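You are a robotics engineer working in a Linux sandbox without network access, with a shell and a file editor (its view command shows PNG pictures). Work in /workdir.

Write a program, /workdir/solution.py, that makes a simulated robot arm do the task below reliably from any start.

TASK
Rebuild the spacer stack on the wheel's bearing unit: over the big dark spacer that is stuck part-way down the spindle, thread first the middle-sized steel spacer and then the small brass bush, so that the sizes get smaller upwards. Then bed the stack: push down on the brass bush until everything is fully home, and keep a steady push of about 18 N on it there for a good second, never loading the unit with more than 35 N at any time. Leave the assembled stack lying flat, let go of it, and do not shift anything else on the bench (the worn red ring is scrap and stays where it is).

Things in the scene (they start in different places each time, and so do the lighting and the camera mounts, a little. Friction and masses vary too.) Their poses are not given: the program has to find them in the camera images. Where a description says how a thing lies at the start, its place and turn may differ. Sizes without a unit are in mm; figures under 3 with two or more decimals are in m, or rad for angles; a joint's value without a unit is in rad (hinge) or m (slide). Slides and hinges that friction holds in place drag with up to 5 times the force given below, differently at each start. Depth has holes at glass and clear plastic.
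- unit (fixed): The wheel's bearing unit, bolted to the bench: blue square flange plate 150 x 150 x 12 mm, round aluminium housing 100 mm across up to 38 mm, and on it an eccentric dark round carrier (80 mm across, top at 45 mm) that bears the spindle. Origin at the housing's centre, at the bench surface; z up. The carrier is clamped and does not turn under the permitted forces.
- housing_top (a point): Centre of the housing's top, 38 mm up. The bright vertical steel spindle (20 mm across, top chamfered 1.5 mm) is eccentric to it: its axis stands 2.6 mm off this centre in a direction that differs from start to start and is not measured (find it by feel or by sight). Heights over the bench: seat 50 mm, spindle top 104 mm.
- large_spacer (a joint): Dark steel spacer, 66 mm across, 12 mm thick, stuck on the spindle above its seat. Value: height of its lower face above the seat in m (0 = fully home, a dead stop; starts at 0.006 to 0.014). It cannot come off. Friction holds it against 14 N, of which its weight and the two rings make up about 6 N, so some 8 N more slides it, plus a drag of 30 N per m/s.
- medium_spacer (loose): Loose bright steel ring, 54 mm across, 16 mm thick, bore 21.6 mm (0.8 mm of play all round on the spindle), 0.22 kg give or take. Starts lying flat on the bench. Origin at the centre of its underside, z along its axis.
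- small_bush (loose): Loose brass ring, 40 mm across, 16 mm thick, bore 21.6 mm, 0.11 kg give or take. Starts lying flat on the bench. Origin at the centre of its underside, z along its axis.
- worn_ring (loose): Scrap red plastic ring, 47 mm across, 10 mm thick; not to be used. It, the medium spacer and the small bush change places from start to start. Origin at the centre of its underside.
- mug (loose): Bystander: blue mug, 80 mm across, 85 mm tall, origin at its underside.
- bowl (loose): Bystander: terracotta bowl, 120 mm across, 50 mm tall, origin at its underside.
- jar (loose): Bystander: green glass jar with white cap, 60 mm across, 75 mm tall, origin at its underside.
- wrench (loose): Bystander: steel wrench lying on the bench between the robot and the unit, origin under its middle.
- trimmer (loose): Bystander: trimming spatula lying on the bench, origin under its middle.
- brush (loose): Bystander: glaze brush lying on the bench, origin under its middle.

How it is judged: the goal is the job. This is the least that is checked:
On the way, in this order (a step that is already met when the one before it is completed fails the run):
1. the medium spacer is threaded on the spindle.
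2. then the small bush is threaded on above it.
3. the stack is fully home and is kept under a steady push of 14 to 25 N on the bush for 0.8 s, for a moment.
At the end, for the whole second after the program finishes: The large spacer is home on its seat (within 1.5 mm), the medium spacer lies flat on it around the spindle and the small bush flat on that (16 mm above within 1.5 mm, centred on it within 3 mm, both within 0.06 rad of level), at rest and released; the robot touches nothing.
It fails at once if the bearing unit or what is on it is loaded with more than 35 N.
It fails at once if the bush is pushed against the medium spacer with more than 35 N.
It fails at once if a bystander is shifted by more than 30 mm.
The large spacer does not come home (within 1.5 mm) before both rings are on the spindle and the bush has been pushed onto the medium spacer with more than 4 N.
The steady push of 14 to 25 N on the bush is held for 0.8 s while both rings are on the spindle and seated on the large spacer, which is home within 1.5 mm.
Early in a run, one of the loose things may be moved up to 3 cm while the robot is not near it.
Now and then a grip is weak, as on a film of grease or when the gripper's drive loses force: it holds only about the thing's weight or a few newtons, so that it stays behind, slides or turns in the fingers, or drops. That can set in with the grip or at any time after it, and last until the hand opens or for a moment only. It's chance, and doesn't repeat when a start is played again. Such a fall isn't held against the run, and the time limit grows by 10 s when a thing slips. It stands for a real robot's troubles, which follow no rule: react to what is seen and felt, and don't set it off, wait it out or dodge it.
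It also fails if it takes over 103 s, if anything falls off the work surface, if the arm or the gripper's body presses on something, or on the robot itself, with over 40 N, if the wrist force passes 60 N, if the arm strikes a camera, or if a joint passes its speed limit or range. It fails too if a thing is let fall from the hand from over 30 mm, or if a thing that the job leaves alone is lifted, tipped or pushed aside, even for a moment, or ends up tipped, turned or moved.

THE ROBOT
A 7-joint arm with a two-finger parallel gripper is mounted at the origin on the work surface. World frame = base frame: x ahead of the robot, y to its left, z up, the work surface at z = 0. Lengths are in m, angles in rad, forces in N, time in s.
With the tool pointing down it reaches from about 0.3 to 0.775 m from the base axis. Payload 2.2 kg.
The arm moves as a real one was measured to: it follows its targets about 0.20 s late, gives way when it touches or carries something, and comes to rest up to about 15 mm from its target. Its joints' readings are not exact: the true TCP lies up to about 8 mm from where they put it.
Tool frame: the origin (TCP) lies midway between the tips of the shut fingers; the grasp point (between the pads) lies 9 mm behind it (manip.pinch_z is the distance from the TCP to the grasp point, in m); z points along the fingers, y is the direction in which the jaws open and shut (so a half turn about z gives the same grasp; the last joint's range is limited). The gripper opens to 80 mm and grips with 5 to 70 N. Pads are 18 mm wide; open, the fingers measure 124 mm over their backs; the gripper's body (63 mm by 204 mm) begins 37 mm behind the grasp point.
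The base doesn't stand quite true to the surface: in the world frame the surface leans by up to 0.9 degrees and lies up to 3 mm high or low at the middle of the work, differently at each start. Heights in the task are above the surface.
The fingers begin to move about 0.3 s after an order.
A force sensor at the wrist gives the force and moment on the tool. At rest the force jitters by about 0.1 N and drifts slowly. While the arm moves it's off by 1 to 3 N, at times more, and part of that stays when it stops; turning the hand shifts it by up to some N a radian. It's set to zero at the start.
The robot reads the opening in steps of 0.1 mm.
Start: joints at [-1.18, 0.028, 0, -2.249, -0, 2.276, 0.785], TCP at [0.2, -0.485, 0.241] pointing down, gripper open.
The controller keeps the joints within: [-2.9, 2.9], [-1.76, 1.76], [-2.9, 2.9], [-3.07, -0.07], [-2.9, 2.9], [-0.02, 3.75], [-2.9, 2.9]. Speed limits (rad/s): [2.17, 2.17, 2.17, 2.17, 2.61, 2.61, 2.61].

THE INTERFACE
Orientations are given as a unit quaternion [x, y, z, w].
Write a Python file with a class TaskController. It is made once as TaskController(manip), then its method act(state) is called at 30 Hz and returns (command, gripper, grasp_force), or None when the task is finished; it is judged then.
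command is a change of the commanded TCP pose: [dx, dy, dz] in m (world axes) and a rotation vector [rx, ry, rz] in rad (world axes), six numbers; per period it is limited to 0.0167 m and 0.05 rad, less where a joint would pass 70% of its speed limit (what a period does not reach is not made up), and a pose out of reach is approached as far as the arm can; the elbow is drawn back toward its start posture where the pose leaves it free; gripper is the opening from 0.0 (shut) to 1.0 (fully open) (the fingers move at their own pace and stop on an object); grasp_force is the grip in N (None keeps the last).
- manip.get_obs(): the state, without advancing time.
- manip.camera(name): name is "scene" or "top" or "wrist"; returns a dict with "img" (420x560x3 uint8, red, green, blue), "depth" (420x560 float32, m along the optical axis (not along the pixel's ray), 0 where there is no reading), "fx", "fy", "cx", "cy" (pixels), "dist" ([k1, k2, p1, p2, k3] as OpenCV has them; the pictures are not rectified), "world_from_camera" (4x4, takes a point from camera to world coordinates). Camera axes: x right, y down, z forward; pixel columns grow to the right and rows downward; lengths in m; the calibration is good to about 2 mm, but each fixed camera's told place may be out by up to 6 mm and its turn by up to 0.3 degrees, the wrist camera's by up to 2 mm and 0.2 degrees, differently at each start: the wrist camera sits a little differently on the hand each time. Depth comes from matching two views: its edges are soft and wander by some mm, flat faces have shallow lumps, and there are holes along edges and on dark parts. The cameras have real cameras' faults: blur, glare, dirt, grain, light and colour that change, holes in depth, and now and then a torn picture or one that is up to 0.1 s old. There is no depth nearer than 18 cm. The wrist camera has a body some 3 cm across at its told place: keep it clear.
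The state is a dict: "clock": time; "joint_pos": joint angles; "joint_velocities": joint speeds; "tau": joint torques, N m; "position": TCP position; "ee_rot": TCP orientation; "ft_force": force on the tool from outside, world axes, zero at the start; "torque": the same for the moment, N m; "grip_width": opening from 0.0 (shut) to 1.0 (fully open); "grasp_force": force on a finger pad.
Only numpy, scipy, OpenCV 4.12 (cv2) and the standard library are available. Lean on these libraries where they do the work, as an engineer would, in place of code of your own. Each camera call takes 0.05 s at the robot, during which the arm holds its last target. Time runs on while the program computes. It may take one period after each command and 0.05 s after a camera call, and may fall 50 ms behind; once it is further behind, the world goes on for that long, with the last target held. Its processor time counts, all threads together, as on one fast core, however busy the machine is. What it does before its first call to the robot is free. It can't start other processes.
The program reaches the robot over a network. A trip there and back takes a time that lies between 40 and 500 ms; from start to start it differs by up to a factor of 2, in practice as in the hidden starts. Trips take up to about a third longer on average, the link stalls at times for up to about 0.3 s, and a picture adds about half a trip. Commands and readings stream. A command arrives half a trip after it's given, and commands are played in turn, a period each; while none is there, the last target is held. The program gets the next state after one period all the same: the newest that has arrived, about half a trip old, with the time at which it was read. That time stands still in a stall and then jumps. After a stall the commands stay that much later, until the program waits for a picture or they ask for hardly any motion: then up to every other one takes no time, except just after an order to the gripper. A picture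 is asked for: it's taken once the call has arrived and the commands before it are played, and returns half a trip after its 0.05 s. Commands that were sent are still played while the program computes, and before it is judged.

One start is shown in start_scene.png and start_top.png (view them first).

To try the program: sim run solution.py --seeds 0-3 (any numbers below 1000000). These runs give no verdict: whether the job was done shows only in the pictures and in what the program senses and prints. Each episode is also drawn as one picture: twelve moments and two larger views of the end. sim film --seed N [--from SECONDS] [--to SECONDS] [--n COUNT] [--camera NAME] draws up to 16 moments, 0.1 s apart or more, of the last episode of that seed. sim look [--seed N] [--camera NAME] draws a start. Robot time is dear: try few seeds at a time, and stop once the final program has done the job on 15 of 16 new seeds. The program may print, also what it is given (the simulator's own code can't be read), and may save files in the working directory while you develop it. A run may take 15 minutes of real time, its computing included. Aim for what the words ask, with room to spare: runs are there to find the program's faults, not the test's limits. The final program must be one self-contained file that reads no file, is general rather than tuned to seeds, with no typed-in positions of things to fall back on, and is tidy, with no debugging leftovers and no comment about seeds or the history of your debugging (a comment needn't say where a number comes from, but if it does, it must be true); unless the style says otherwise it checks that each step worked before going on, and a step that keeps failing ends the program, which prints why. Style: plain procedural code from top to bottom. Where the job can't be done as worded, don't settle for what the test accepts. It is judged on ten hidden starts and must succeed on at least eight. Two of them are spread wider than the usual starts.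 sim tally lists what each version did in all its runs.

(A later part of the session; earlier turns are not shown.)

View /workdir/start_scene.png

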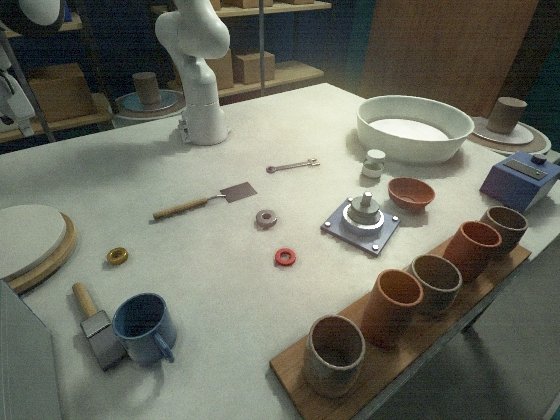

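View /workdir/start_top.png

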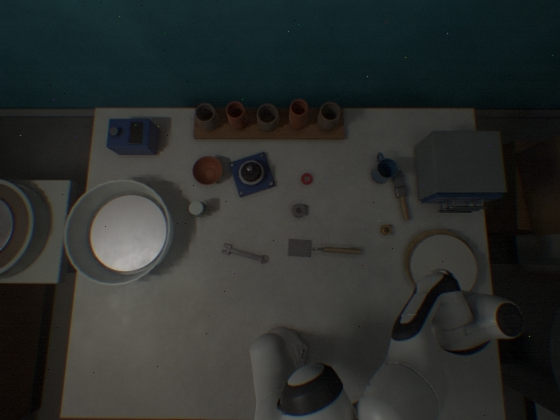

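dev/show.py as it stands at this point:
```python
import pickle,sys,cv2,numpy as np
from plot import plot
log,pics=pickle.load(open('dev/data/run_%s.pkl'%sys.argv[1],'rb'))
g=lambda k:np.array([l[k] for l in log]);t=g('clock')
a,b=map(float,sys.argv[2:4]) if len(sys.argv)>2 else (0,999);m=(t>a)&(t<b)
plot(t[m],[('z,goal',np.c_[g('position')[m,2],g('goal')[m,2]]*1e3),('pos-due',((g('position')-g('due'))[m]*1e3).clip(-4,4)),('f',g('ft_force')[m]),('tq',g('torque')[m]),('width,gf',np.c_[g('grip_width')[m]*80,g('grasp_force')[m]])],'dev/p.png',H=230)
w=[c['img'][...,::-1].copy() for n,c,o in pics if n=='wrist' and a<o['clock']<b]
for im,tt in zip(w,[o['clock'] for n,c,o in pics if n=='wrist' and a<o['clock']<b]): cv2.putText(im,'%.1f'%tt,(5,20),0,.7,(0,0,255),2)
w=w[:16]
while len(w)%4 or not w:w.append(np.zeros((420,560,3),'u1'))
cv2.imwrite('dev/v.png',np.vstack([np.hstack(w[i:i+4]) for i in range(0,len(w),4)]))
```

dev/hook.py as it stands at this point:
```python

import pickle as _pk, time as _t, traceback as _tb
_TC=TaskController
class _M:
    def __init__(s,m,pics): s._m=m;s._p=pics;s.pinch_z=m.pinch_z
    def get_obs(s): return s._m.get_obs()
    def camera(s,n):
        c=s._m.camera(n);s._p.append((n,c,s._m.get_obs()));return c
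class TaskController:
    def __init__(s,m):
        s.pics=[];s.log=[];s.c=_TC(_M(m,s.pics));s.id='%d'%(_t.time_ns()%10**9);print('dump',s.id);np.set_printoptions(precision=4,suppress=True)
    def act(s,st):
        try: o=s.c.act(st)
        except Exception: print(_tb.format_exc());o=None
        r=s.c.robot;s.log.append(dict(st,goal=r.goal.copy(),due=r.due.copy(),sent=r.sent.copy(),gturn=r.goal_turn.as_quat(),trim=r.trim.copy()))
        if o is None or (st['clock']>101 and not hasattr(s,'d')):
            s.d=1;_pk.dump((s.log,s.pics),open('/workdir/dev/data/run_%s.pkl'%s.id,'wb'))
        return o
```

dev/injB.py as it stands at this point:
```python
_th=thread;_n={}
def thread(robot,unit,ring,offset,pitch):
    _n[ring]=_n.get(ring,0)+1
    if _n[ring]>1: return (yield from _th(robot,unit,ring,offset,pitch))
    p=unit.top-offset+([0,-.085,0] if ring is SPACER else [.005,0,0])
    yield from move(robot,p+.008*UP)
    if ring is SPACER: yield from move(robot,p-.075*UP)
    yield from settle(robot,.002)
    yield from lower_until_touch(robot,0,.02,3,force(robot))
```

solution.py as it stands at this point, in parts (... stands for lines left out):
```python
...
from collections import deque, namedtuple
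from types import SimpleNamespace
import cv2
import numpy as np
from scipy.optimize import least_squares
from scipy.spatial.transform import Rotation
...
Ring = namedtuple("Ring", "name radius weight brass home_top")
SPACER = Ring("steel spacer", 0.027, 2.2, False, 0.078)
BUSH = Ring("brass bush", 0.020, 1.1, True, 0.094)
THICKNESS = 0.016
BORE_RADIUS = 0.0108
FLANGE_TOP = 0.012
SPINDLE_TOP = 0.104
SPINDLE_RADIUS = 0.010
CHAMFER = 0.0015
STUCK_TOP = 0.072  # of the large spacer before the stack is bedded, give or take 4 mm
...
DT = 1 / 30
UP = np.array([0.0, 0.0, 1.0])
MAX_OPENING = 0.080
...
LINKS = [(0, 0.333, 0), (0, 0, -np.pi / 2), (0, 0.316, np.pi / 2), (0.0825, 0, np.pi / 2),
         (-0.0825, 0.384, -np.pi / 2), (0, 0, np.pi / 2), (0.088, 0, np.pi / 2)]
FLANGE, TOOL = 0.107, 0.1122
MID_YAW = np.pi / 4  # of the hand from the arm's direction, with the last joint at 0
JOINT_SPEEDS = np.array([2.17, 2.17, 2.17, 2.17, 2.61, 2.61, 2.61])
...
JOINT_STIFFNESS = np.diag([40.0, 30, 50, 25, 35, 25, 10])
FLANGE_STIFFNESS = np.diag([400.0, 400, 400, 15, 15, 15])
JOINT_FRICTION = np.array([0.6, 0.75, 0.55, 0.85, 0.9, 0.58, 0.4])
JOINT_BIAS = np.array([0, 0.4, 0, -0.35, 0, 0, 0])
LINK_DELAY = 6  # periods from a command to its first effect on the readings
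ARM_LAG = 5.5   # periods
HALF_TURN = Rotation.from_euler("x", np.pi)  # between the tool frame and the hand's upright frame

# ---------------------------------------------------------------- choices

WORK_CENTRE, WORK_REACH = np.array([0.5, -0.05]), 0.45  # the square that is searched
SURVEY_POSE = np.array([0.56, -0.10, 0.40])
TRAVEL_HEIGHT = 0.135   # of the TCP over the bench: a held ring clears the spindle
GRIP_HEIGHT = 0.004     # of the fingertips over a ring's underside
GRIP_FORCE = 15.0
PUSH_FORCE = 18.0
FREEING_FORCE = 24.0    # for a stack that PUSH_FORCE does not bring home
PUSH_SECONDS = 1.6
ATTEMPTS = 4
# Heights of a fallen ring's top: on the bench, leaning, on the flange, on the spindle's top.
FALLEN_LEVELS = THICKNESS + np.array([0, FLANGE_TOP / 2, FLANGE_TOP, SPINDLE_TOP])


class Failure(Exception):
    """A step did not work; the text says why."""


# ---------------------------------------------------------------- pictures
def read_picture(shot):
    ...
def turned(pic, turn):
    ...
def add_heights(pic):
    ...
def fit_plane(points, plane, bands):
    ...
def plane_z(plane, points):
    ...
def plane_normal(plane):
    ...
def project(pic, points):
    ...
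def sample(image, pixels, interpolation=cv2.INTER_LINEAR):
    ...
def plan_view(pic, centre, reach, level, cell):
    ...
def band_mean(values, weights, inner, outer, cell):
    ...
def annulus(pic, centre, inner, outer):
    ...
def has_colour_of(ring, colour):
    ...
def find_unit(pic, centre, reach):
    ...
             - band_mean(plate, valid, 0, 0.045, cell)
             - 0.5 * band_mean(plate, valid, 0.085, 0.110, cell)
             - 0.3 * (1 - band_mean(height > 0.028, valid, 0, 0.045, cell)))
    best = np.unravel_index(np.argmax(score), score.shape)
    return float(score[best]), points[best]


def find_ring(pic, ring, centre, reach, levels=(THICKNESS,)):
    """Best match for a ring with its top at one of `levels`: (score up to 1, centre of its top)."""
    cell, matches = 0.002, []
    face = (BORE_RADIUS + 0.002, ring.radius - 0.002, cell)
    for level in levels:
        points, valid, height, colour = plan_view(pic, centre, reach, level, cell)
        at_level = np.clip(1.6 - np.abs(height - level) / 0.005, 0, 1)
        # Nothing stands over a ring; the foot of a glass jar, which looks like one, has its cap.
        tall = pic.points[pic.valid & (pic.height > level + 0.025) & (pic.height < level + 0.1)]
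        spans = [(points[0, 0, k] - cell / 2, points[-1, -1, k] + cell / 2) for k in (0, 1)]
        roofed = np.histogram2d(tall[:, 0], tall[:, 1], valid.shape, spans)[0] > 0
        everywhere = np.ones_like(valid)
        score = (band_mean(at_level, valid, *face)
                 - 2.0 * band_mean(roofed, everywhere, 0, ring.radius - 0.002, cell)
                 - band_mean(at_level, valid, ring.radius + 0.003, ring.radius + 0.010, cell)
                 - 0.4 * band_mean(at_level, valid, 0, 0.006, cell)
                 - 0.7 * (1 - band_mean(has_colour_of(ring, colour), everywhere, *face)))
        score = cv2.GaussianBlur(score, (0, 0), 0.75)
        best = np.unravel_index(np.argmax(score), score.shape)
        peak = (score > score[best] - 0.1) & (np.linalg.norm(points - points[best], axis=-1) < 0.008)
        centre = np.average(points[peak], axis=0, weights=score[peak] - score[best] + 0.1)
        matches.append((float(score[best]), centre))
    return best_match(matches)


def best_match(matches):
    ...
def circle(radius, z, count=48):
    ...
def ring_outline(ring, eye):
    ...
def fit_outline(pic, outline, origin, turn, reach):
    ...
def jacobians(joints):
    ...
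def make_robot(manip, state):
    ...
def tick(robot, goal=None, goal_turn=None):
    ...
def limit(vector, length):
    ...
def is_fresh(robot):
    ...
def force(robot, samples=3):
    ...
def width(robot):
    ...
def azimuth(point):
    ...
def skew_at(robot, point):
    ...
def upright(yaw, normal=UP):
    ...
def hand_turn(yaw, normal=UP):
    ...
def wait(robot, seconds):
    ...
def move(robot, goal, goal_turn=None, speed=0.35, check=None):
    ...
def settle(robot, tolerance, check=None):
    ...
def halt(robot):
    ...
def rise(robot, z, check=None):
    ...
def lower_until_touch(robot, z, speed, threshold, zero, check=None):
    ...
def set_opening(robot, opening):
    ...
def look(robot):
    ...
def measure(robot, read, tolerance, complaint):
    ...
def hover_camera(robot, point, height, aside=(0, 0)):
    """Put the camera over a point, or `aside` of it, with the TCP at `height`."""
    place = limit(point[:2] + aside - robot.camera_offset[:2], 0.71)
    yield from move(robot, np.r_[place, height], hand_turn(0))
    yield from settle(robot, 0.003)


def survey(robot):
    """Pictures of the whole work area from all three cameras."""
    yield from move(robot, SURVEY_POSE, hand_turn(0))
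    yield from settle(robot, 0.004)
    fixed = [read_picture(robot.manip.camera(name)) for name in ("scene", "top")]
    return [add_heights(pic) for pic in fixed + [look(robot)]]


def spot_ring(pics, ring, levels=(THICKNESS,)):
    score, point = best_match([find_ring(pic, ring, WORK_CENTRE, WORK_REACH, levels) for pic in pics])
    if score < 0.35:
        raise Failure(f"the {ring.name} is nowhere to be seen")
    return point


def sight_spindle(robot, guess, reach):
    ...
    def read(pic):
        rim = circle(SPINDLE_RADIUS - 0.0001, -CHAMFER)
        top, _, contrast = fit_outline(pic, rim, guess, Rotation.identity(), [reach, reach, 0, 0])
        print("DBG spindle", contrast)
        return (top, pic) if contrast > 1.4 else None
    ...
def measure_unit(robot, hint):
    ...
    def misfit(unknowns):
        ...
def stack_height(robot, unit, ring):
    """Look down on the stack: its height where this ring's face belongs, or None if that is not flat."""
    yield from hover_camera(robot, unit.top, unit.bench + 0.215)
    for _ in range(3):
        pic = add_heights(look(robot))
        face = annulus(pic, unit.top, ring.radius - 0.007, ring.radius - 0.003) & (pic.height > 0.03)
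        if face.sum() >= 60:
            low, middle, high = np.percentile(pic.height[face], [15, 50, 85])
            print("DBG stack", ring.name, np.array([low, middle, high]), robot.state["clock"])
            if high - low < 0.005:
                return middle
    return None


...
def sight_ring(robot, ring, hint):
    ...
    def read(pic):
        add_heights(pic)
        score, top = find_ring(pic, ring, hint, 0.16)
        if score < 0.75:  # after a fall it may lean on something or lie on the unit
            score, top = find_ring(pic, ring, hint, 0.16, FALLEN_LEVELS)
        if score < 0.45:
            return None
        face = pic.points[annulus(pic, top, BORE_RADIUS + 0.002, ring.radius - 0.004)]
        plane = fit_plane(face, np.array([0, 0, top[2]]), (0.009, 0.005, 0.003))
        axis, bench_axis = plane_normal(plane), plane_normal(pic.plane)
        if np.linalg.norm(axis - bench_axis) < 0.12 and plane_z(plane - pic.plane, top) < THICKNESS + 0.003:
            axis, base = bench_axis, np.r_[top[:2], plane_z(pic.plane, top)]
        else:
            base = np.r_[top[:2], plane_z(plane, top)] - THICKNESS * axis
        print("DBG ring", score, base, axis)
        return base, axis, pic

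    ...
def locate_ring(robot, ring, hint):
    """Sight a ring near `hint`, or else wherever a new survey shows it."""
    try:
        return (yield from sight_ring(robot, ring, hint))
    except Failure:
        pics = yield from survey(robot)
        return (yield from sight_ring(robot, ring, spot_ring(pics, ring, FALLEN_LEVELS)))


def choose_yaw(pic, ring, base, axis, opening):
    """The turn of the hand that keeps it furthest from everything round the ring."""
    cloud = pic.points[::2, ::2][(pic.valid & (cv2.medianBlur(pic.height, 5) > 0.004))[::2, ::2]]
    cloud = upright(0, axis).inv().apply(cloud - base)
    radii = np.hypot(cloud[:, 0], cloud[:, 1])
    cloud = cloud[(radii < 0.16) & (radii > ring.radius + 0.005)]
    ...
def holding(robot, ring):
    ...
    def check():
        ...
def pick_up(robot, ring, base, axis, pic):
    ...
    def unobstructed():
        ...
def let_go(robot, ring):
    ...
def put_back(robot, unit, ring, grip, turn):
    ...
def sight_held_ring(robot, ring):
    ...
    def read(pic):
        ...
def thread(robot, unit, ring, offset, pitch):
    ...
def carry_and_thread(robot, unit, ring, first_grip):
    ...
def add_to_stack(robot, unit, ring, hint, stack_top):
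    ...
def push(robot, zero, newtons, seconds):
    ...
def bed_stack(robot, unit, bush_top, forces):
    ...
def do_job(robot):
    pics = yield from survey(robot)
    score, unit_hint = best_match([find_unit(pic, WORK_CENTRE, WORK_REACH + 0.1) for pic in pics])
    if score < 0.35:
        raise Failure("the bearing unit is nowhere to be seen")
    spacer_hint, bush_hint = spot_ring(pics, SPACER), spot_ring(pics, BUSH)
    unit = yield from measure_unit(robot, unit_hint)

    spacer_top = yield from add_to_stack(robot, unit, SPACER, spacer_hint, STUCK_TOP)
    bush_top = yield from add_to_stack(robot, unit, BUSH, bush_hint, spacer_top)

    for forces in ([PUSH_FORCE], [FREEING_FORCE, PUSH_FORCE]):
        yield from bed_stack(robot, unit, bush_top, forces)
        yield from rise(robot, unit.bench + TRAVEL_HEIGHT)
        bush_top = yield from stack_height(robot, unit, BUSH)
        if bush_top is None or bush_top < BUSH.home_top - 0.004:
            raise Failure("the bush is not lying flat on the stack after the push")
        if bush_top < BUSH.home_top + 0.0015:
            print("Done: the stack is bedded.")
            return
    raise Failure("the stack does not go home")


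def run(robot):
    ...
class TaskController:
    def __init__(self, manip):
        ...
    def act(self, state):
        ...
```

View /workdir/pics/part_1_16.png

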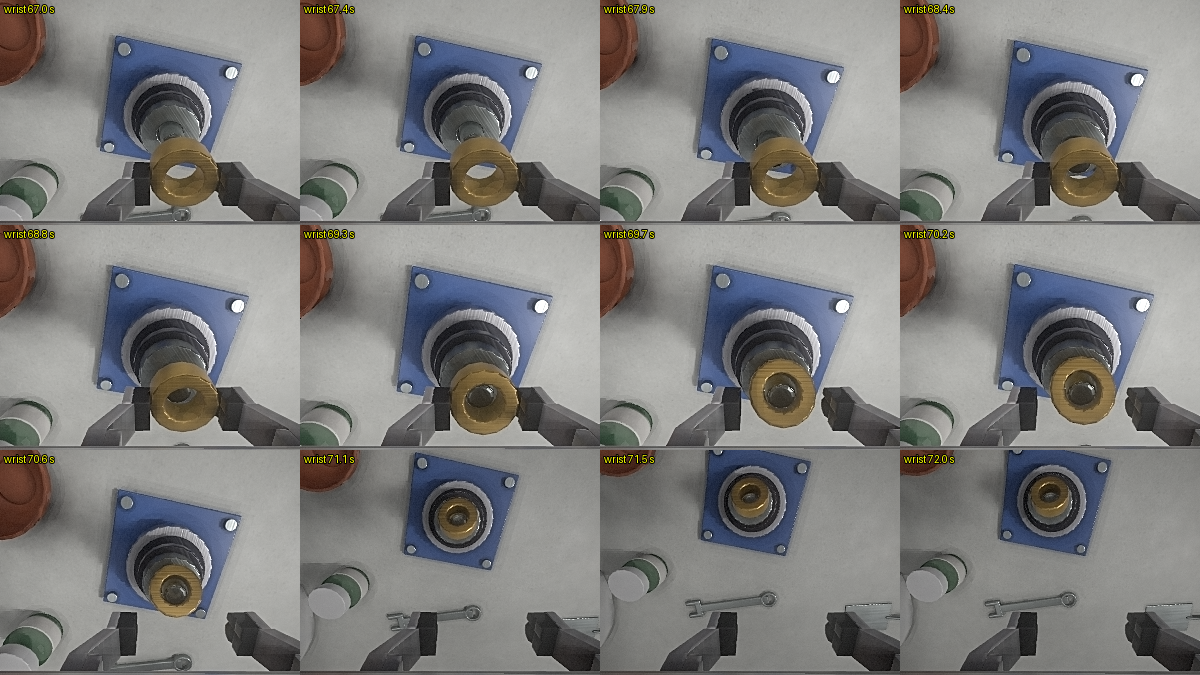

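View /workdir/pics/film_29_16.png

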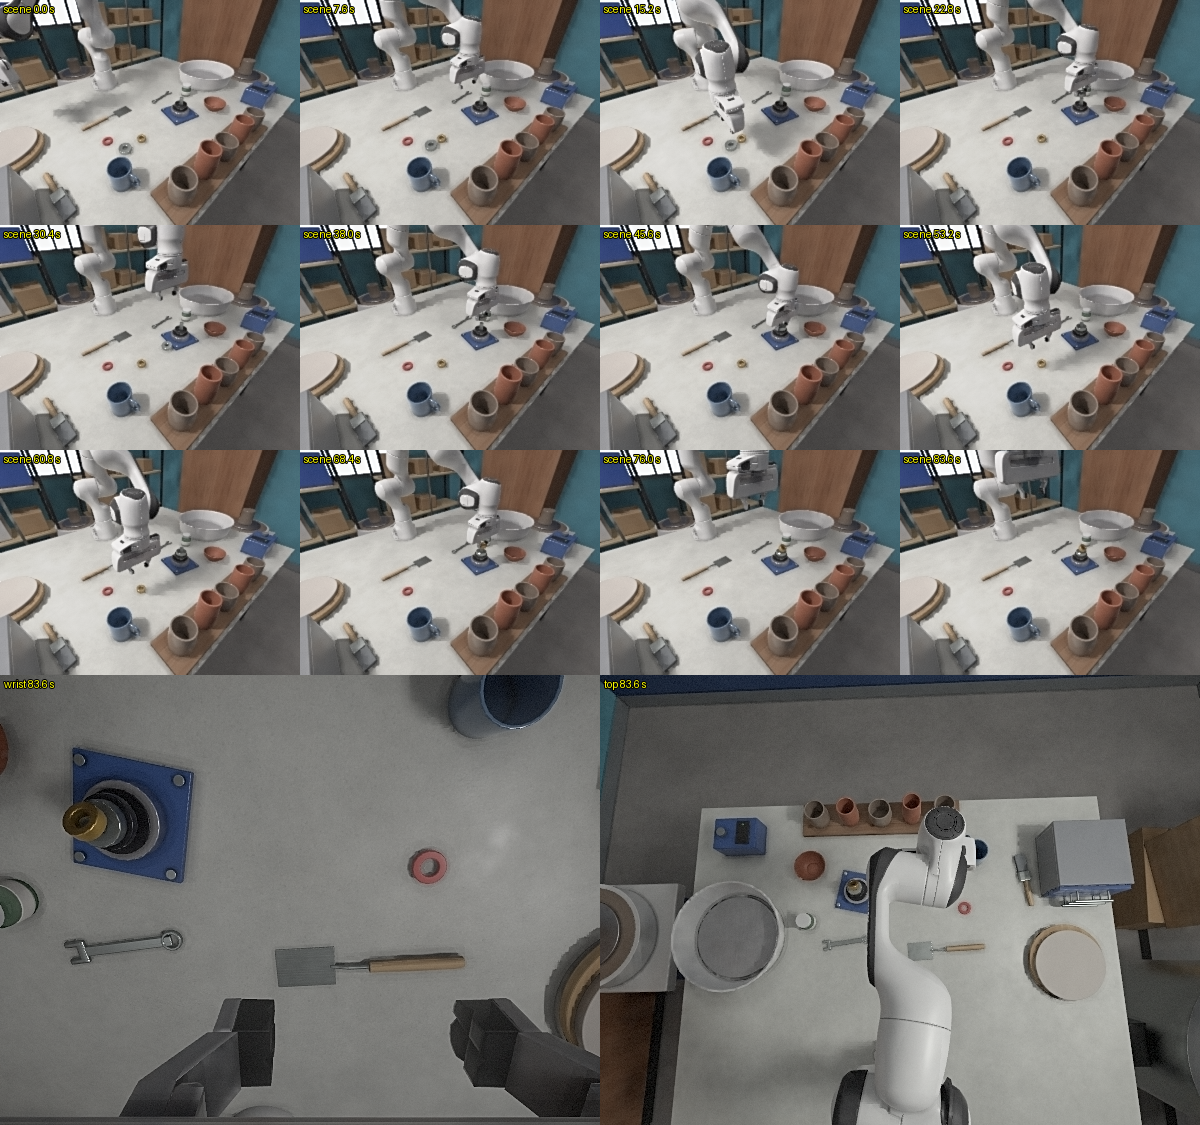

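```bash
cd /workdir; python3 - <<'E'
import pickle,numpy as np
u=pickle._Unpickler(open('dev/data/run_179521289.pkl','rb'))
try:u.load()
except Exception as e:print(type(e))
L=[v for v in u.memo.values() if isinstance(v,list) and len(v)>3]
log=[l for l in L if isinstance(l[0],dict)][0]
pics=[v for v in u.memo.values() if isinstance(v,tuple) and len(v)==3 and isinstance(v[0],str) and v[0] in('wrist','top','scene')]
print(len(log),[round(p[2]['clock'],1) for p in pics])
pickle.dump((log,pics),open('dev/data/run_1.pkl','wb'))
E
python3 dev/show.py 1 22 37
python3 - <<'E'
s=open('/workdir/solution.py').read()
def rep(a,b):
    global s
    assert s.count(a)==1,a
    s=s.replace(a,b)
rep('''# Heights of a fallen ring's top: on the bench, leaning, on the flange, on the spindle's top.
FALLEN_LEVELS = THICKNESS + np.array([0, FLANGE_TOP / 2, FLANGE_TOP, SPINDLE_TOP])
''','''# Heights at which a ring's top is looked for, each with its tolerance. A ring that
# has fallen may also lean on something, lie on the flange or be cocked on the spindle.
ON_BENCH = [(THICKNESS, 0.005)]
ANYWHERE = ON_BENCH + [(THICKNESS + FLANGE_TOP / 2, 0.005), (THICKNESS + FLANGE_TOP, 0.005),
                       (SPINDLE_TOP + THICKNESS / 2, 0.012)]
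''')
s=s.replace("FALLEN_LEVELS","ANYWHERE").replace("levels=(THICKNESS,)","levels=ON_BENCH")
rep("    for level in levels:","    for level, tolerance in levels:")
rep("np.abs(height - level) / 0.005, 0, 1)","np.abs(height - level) / tolerance, 0, 1)")
rep("0.4 * band_mean(at_level, valid, 0, 0.006, cell)","0.4 * band_mean(np.abs(height - level) < 0.005, valid, 0, 0.006, cell)")
rep("(0.009, 0.005, 0.003))\n        axis,","(0.014, 0.009, 0.005, 0.003, 0.002))\n        axis,")
rep("if score < 0.75:  # after a fall it may lean on something or lie on the unit","if score < 0.75:")
open('/workdir/solution.py','w').write(s)
E
python3 - <<'E'
import pickle,sys;sys.path.insert(0,'/workdir')
from solution import *
log,pics=pickle.load(open('/workdir/dev/data/run_1.pkl','rb'))
for n,c,o in pics:
    if 72<o['clock']<77:
        p=add_heights(read_picture(c));s,top=find_ring(p,BUSH,np.array([.6,.1]),.16,ANYWHERE)
        face = p.points[annulus(p, top, BORE_RADIUS + 0.002, .016)]
        print(n,o['clock'],s,top,plane_normal(fit_plane(face,np.array([0,0,top[2]]),(0.014, 0.009, 0.005, 0.003, 0.002))))
E
```

View /workdir/dev/p.png

```text
<class 'EOFError'>
2040 [0.2, 3.1, 3.4, 3.6, 6.4, 6.6, 6.8, 8.4, 8.6, 9.9, 10.2, 12.5, 12.8, 21.6, 22.2, 29.7, 30.1, 37.9, 38.5, 49.3, 51.3, 51.5, 59.0, 59.3, 66.6, 67.1, 71.8, 72.0, 72.2, 73.6, 73.9, 74.2, 74.6, 74.9, 76.8, 77.0, 77.3, 80.2, 80.5]
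wrist 72.0083 -0.12002060562372208 [0.65265112 0.33765951 0.02861813] [ 0.55918463 -0.16354135  0.81275259]
wrist 72.2417 -0.061038173735141754 [0.65246144 0.33718107 0.02861031] [ 0.56766384 -0.1624014   0.80708336]
wrist 73.5833 0.9337857961654663 [0.59562166 0.15294664 0.11878896] [0.51682098 0.09505024 0.85080052]
wrist 73.9 -0.39674076437950134 [0.59670902 0.18240949 0.11845134] [0.50646944 0.10319878 0.85606   ]
wrist 74.225 0.9334957599639893 [0.59546013 0.15296702 0.11876432] [0.51288212 0.08880041 0.85385387]
wrist 74.5583 -0.35747581720352173 [0.71189684 0.37822566 0.03429964] [-0.43092823 -0.80458614  0.40858536]
wrist 74.8833 -0.35135072469711304 [0.7110953  0.37891046 0.03430837] [-0.42125262 -0.80939634  0.40917452]
scene 76.8167 0.4285685420036316 [0.59521363 0.14859353 0.10875862] [0.51220328 0.07595093 0.85549942]
```

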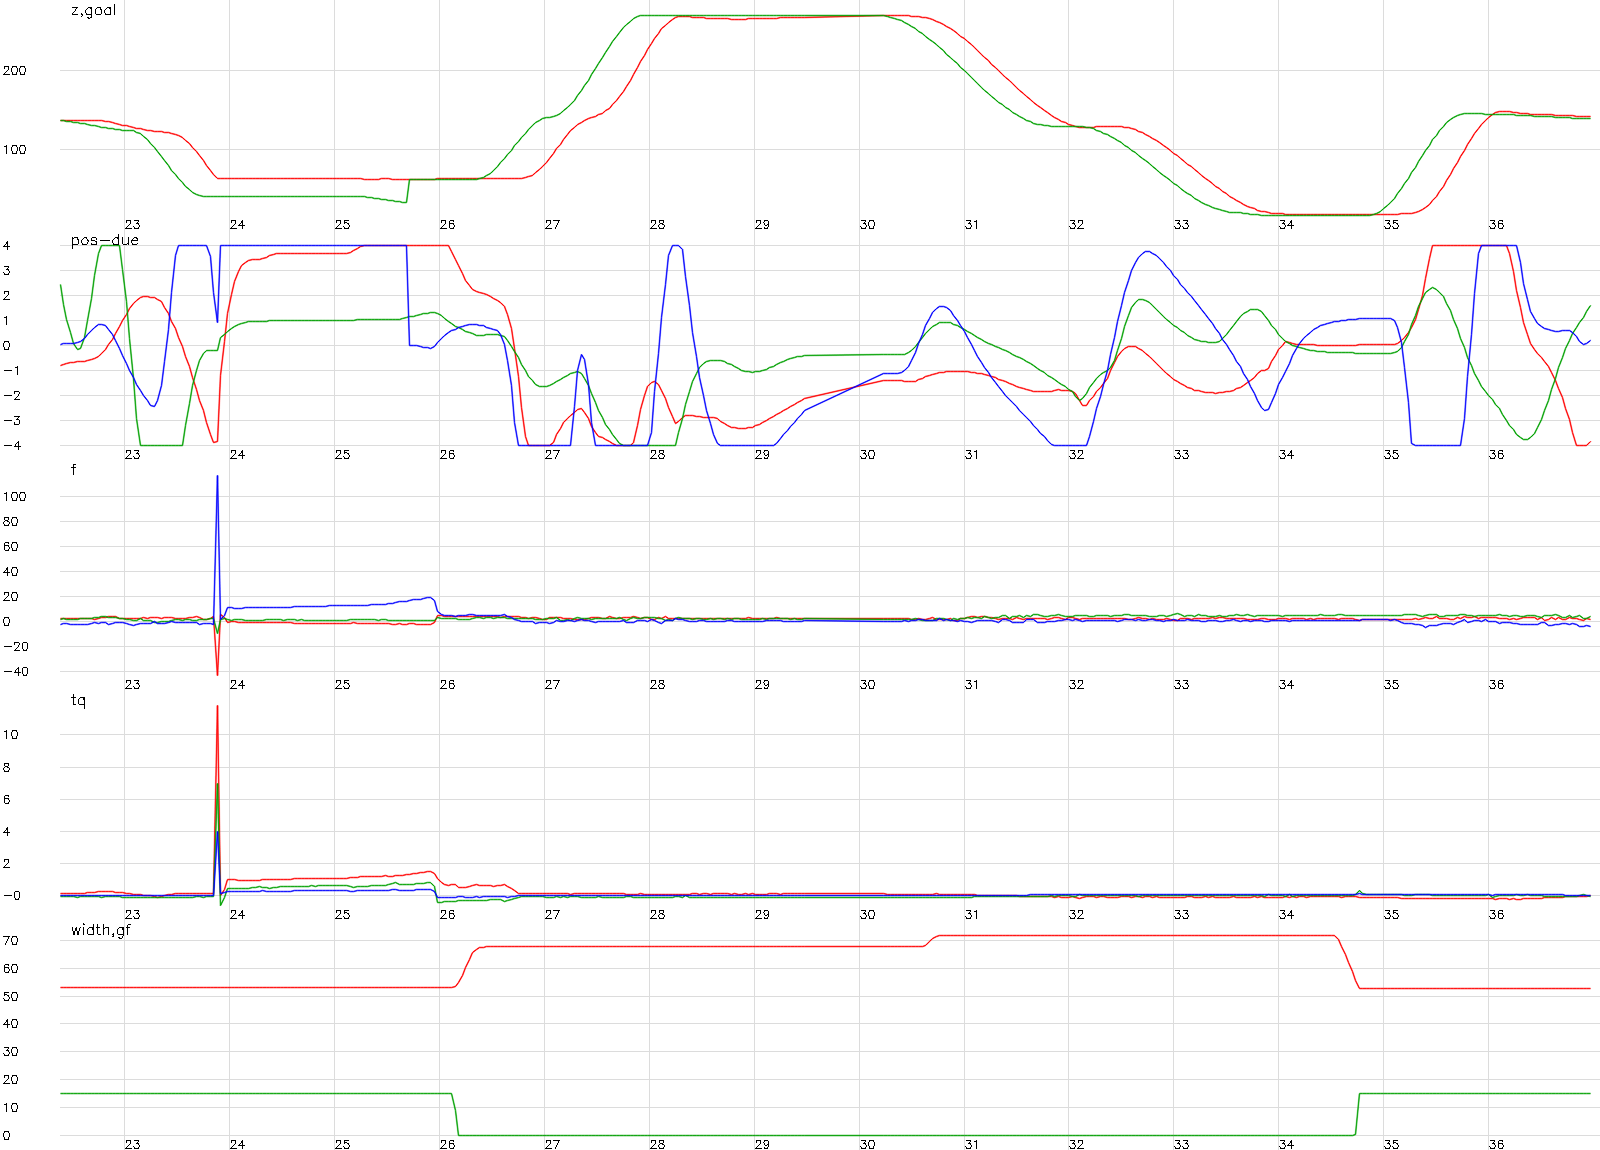

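```bash
cd /workdir; python3 - <<'E'
import pickle,sys;sys.path.insert(0,'/workdir')
from solution import *
log,pics=pickle.load(open('/workdir/dev/data/run_1.pkl','rb'));ims=[]
for n,c,o in pics:
    if 72.1<o['clock']<74.7:
        p=add_heights(read_picture(c));h=cv2.applyColorMap(np.clip(p.height/.14*255,0,255).astype('u1'),cv2.COLORMAP_JET);h[~p.valid]=0
        m=np.dstack([has_colour_of(BUSH,p.colour).astype('u1')*255]*3)
        ims.append(cv2.resize(np.vstack([a[20:220,180:380] for a in(p.img[...,::-1],h,m)]),None,fx=2,fy=2,interpolation=0))
        print(np.median(p.colour[(p.height>.1)&p.valid],0))
cv2.imwrite('dev/v.png',np.hstack(ims))
E
```

View /workdir/dev/v.png

```text
[0.4852941  0.39215687 0.2647059 ]
[0.6092715  0.48666668 0.26490065]
[0.625     0.502994  0.2754491]
[0.67597765 0.5449438  0.30726257]
[0.5606936  0.44186047 0.24418604]
```

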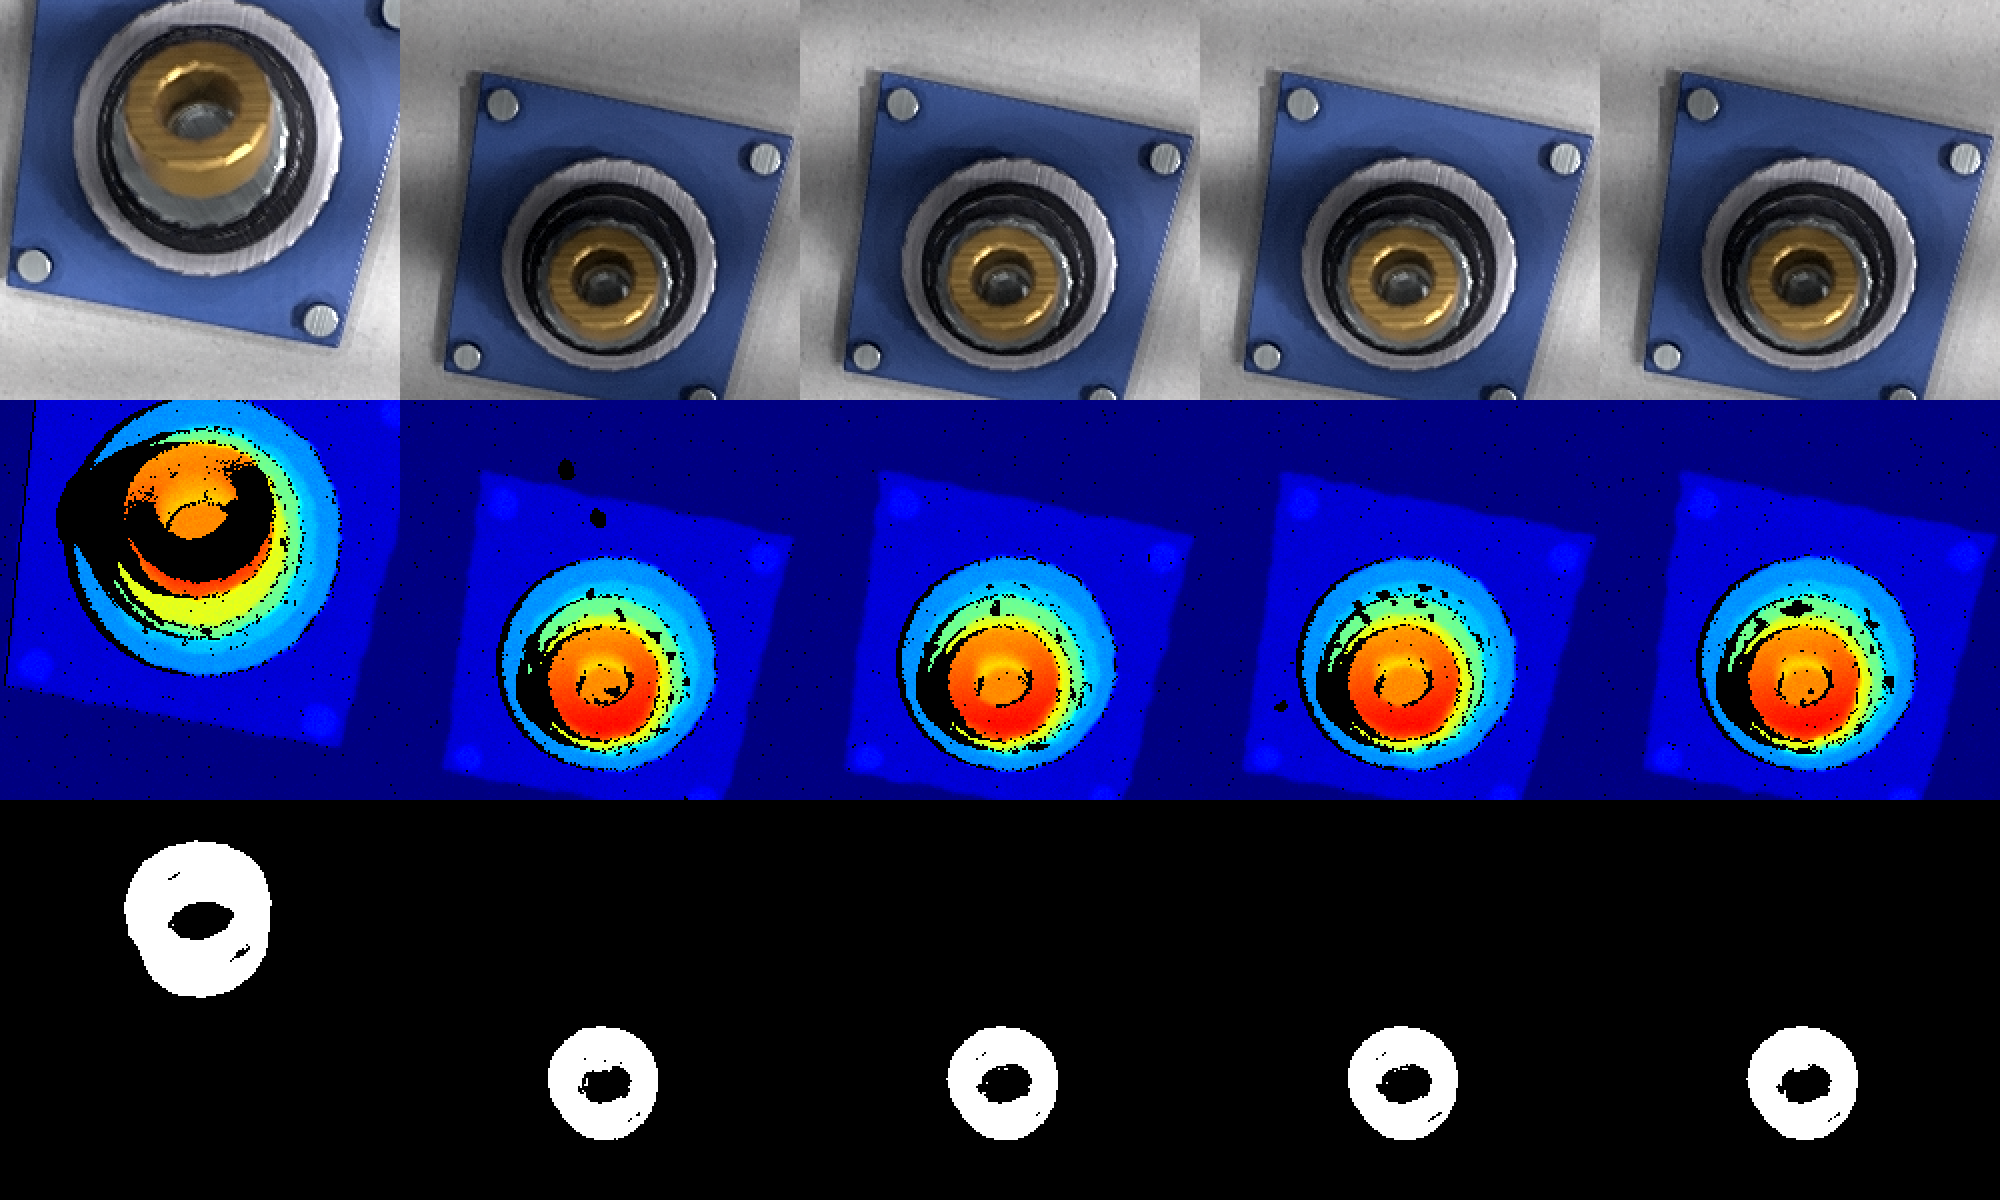

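```bash
cd /workdir; python3 - <<'E'
import pickle,sys;sys.path.insert(0,'/workdir')
import solution as S
from solution import *
log,pics=pickle.load(open('/workdir/dev/data/run_1.pkl','rb'));bm=S.band_mean
def b(*a):
    r=bm(*a);print('%.2f'%r[78,106],end=' ');return r
S.band_mean=b
for n,c,o in pics:
    if 73<o['clock']<74.7:
        p=add_heights(read_picture(c));print(find_ring(p,BUSH,np.array([.6,.1]),.16,ANYWHERE[3:]),p.plane,p.height[p.valid].max())
E
```

```text
0.96 0.00 0.00 0.00 1.00 (0.9214051961898804, array([0.59546035, 0.15288272, 0.11878672])) [ 0.01838778 -0.01137782 -0.002423  ] 0.12290424
0.96 0.00 0.00 0.00 1.00 (0.9157876968383789, array([0.59550918, 0.15299154, 0.11876532])) [ 0.0183099  -0.01141998 -0.00239123] 0.122668676
0.97 0.00 0.00 0.00 0.99 (0.9257521629333496, array([0.59553838, 0.15291067, 0.11876638])) [ 0.01824565 -0.01135735 -0.00236294] 0.122912586
0.97 0.00 0.00 0.00 1.00 (0.9228070974349976, array([0.59553413, 0.15292435, 0.1187486 ])) [ 0.01818964 -0.01138722 -0.00234257] 0.12222014
```

```bash
cd /workdir; python3 - <<'E'
import pickle,sys;sys.path.insert(0,'/workdir')
import solution as S
from solution import *
print(np.__version__,cv2.__version__)
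log,pics=pickle.load(open('/workdir/dev/data/run_1.pkl','rb'));bm=S.band_mean
def b(*a):
    r=bm(*a);print('%.2f'%r[78,106],end=' ');return r
for w in (0,1):
  if w:S.band_mean=b
  for n,c,o in pics:
    if 73<o['clock']<74.7:
        p=add_heights(read_picture(c));print(find_ring(p,BUSH,np.array([.6,.1]),.16,ANYWHERE))
E
sed -n '/^def find_ring/,/^def best/p' solution.py
```

```text
2.3.5 4.12.0
(0.9337857961654663, array([0.59562166, 0.15294664, 0.11878896]))
(-0.39674076437950134, array([0.59670902, 0.18240949, 0.11845134]))
(0.9334957599639893, array([0.59546013, 0.15296702, 0.11876432]))
(-0.35747581720352173, array([0.71189684, 0.37822566, 0.03429964]))
0.00 0.77 0.00 0.00 0.44 0.02 0.00 0.01 0.00 -0.00 0.00 -0.00 0.01 0.00 0.00 -0.00 0.00 -0.00 0.00 -0.00 (0.9337857961654663, array([0.59562166, 0.15294664, 0.11878896]))
0.00 0.82 -0.00 0.00 0.40 0.03 0.00 0.01 0.00 -0.00 -0.00 0.00 -0.00 0.00 0.00 -0.00 0.00 -0.00 0.00 -0.00 (-0.39674076437950134, array([0.59670902, 0.18240949, 0.11845134]))
0.00 0.82 -0.00 0.00 0.40 0.01 -0.00 0.00 0.00 -0.00 0.02 -0.00 0.01 0.00 0.00 -0.00 0.00 0.00 0.00 0.00 (0.9334957599639893, array([0.59546013, 0.15296702, 0.11876432]))
0.00 0.81 0.00 0.00 0.42 0.00 0.00 0.00 0.00 0.00 -0.00 0.00 0.09 0.00 0.00 0.00 0.00 0.00 0.00 0.00 (-0.35747581720352173, array([0.71189684, 0.37822566, 0.03429964]))
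def find_ring(pic, ring, centre, reach, levels=ON_BENCH):
    """Best match for a ring with its top at one of `levels`: (score up to 1, centre of its top)."""
    cell, matches = 0.002, []
    face = (BORE_RADIUS + 0.002, ring.radius - 0.002, cell)
    for level, tolerance in levels:
        points, valid, height, colour = plan_view(pic, centre, reach, level, cell)
        at_level = np.clip(1.6 - np.abs(height - level) / tolerance, 0, 1)
        # Nothing stands over a ring; the foot of a glass jar, which looks like one, has its cap.
        tall = pic.points[pic.valid & (pic.height > level + 0.025) & (pic.height < level + 0.1)]
        spans = [(points[0, 0, k] - cell / 2, points[-1, -1, k] + cell / 2) for k in (0, 1)]
        roofed = np.histogram2d(tall[:, 0], tall[:, 1], valid.shape, spans)[0] > 0
        everywhere = np.ones_like(valid)
        score = (band_mean(at_level, valid, *face)
                 - 2.0 * band_mean(roofed, everywhere, 0, ring.radius - 0.002, cell)
                 - band_mean(at_level, valid, ring.radius + 0.003, ring.radius + 0.010, cell)
                 - 0.4 * band_mean(np.abs(height - level) < 0.005, valid, 0, 0.006, cell)
                 - 0.7 * (1 - band_mean(has_colour_of(ring, colour), everywhere, *face)))
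        score = cv2.GaussianBlur(score, (0, 0), 0.75)
        best = np.unravel_index(np.argmax(score), score.shape)
        peak = (score > score[best] - 0.1) & (np.linalg.norm(points - points[best], axis=-1) < 0.008)
        centre = np.average(points[peak], axis=0, weights=score[peak] - score[best] + 0.1)
        matches.append((float(score[best]), centre))
    return best_match(matches)


def best_match(matches):
```

```bash
cd /workdir; python3 - <<'E'
s=open('/workdir/solution.py').read()
def rep(a,b):
    global s
    assert s.count(a)==1,a
    s=s.replace(a,b)
rep('''        centre = np.average(points[peak], axis=0, weights=score[peak] - score[best] + 0.1)
        matches.append((float(score[best]), centre))''','''        top = np.average(points[peak], axis=0, weights=score[peak] - score[best] + 0.1)
        matches.append((float(score[best]), top))''')
rep('''        score = cv2.GaussianBlur(score, (0, 0), 0.75)
''','''        score = cv2.GaussianBlur(score, (0, 0), 0.75)
        radii = np.hypot(points[..., 0], points[..., 1])
        score[(radii < 0.27) | (radii > 0.82)] = -5  # out of the arm's reach
''')
rep("SURVEY_POSE = np.array([0.56, -0.10, 0.40])","VIEWPOINTS = np.array([[0.56, -0.10, 0.40], [0.55, -0.33, 0.38], [0.55, 0.22, 0.38]])")
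rep('''def survey(robot):
    """Pictures of the whole work area from all three cameras."""
    yield from move(robot, SURVEY_POSE, hand_turn(0))''','''def survey(robot, viewpoint):
    """Pictures of the work area from all three cameras."""
    yield from move(robot, viewpoint, hand_turn(0))''')
rep('''    score, point = best_match([find_ring(pic, ring, WORK_CENTRE, WORK_REACH, levels) for pic in pics])
    if score < 0.35:
        raise Failure(f"the {ring.name} is nowhere to be seen")
    return point
''','''    return best_match([find_ring(pic, ring, WORK_CENTRE, WORK_REACH, levels) for pic in pics])
''')
rep('''    """Sight a ring near `hint`, or else wherever a new survey shows it."""
    try:
        return (yield from sight_ring(robot, ring, hint))
    except Failure:
        pics = yield from survey(robot)
        return (yield from sight_ring(robot, ring, spot_ring(pics, ring, ANYWHERE)))
''','''    """Sight a ring near `hint`, or else wherever a new survey shows it."""
    try:
        return (yield from sight_ring(robot, ring, hint))
    except Failure:
        matches = []
    for viewpoint in VIEWPOINTS:
        matches.append(spot_ring((yield from survey(robot, viewpoint)), ring, ANYWHERE))
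        if matches[-1][0] > 0.55:
            break
    score, hint = best_match(matches)
    if score < 0.35:
        raise Failure(f"the {ring.name} is nowhere to be seen")
    return (yield from sight_ring(robot, ring, hint))
''')
rep("pics = yield from survey(robot)\n","pics = yield from survey(robot, VIEWPOINTS[0])\n")
rep("spot_ring(pics, SPACER), spot_ring(pics, BUSH)","spot_ring(pics, SPACER)[1], spot_ring(pics, BUSH)[1]")
rep('''    place = limit(point[:2] + aside - robot.camera_offset[:2], 0.71)
''','''    place = point[:2] + aside - robot.camera_offset[:2]
    place *= np.clip(np.linalg.norm(place), 0.30, 0.71) / np.linalg.norm(place)
''')
rep("unit.bench + 0.215","unit.bench + 0.230")
rep("np.array([[0.56","np.array([[0.56")
open('/workdir/solution.py','w').write(s)
E
rm dev/data/run_*; sed -i "s/s._p.append((n,c,s._m.get_obs()))/s._p.append((n,dict(c,depth=c['depth'].astype('f2')),s._m.get_obs()))/" dev/hook.py
sed -i 's/(\[0,-.085,0\] if ring is SPACER else \[.005,0,0\])/([-.003,.005,0] if ring is SPACER else [.005,0,0])/; /if ring is SPACER: yield from move/d' dev/injB.py
cat solution.py dev/hook.py dev/injB.py > dev/try.py; sim run dev/try.py --seeds 16 | grep -v "DBG spindle"
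```

```text
seed 16: stopped at 113.01 s: out of time (113.01 s, 6.05 s of it while the program computed)
  peaks (forces smoothed over 0.04 s; joint_speed as a share of its limit): {'wrist_N': 6.16, 'joint_speed': 0.58}
  printed:
    dump 124841197
    DBG skew [ 0.0128  0.019  -0.0141] [-0.0017  0.0004 -0.0012] [ 0.0576  0.024  -0.4376 -0.6054  0.0057  0.6271  0.1002] 9.7333
    DBG ring 0.966548502445221 [ 0.6063 -0.1865  0.0089] [-0.0039  0.0016  1.    ]
    DBG ring 0.9647811055183411 [ 0.6061 -0.1863  0.0089] [-0.0039  0.0016  1.    ]
    DBG yaw 1.4872035543499322 0.025
    DBG grip 0.053247204968944105 15.00066141030402 18.0917
    DBG held [-1.4     0.     -6.1875] 0.02 2.2406937708621775 21.3917
    DBG held [-1.4     0.     -6.1875] 0.02 2.241813481067419 21.3917
    DBG stack steel spacer [0.067  0.0678 0.0686] 26.85
    Attempt failed: the steel spacer is not lying on the stack.
    DBG ring 0.9762020111083984 [0.3885 0.3033 0.0057] [ 0.0048 -0.0011  1.    ]
    DBG ring 0.9774264097213745 [0.3886 0.3036 0.0057] [ 0.0047 -0.001   1.    ]
    DBG yaw 3.948699765486575 0.025
    DBG grip 0.052266335403726716 14.999406191054732 44.5583
    DBG held [-1.7   -0.1   -6.375] 0.03 2.204754523888744 51.1583
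    DBG held [-1.7   -0.1   -6.375] 0.03 2.3030120613866543 51.1583
    DBG entry False [ 0.7639  0.2047 -6.5134] [-0.0207 -0.1053  0.7738] 55.9083
    DBG seat True [  0.4919   0.1524 -36.5588] [-0.253  -0.376   2.9606] 59.7083
    DBG stack steel spacer [0.083  0.0837 0.0845] 62.4083
    DBG ring 0.9422103762626648 [ 0.6048 -0.1265  0.0084] [-0.0031  0.0006  1.    ]
    DBG ring 0.9379740357398987 [ 0.605  -0.1267  0.0084] [-0.0029  0.0007  1.    ]
    DBG yaw -0.020964221474068623 0.025
    DBG grip 0.03867428571428572 15.00004865694791 69.2917
    DBG held [-0.9     0.     -6.5625] 0.02 1.9808690229507022 71.925
    DBG held [-0.8    -0.     -6.5625] 0.02 1.9455755660965013 71.925
    DBG stack brass bush [0.0834 0.0856 0.1179] 77.0833
    DBG stack brass bush [0.0835 0.0871 0.1179] 77.0833
    DBG stack brass bush [0.0834 0.0873 0.118 ] 77.0833
    Attempt failed: the brass bush is not lying on the stack.
    DBG ring 0.8215034008026123 [0.5914 0.1557 0.1055] [0.6004 0.2038 0.7733]
    DBG ring 0.8200061917304993 [0.5913 0.1558 0.105 ] [0.5977 0.1914 0.7785]
    DBG yaw 0.04297167990861572 0.025
    DBG grip 0.03825391304347827 14.94808729206963 86.1
    DBG held [ 8.4     0.3    -7.3125] 0.35 2.013456507540633 89.3333
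    DBG held [ 8.4     0.3    -7.3125] 0.35 2.0564528106177358 89.3333
    DBG held [ 8.3     0.3    -7.3125] 0.36 2.031987978693517 89.3333
    DBG held [ 8.4     0.3    -7.3125] 0.35 2.0225731947706524 89.3333
    DBG held [ 8.4    0.3   -7.125] 0.36 2.049363280182256 89.3333
    Attempt failed: the brass bush has shifted in the fingers.
    DBG ring 0.937812864780426 [ 0.6201 -0.1279  0.0086] [-0.0033  0.0017  1.    ]
    DBG ring 0.9314233660697937 [ 0.62   -0.1278  0.0086] [-0.0034  0.0016  1.    ]
    DBG yaw -0.01789472371396572 0.025
    DBG grip 0.038534161490683234 14.997130449773977 110.1417
seed 16 drawn, picture: /workdir/pics/film_30_16.png
1 run
```

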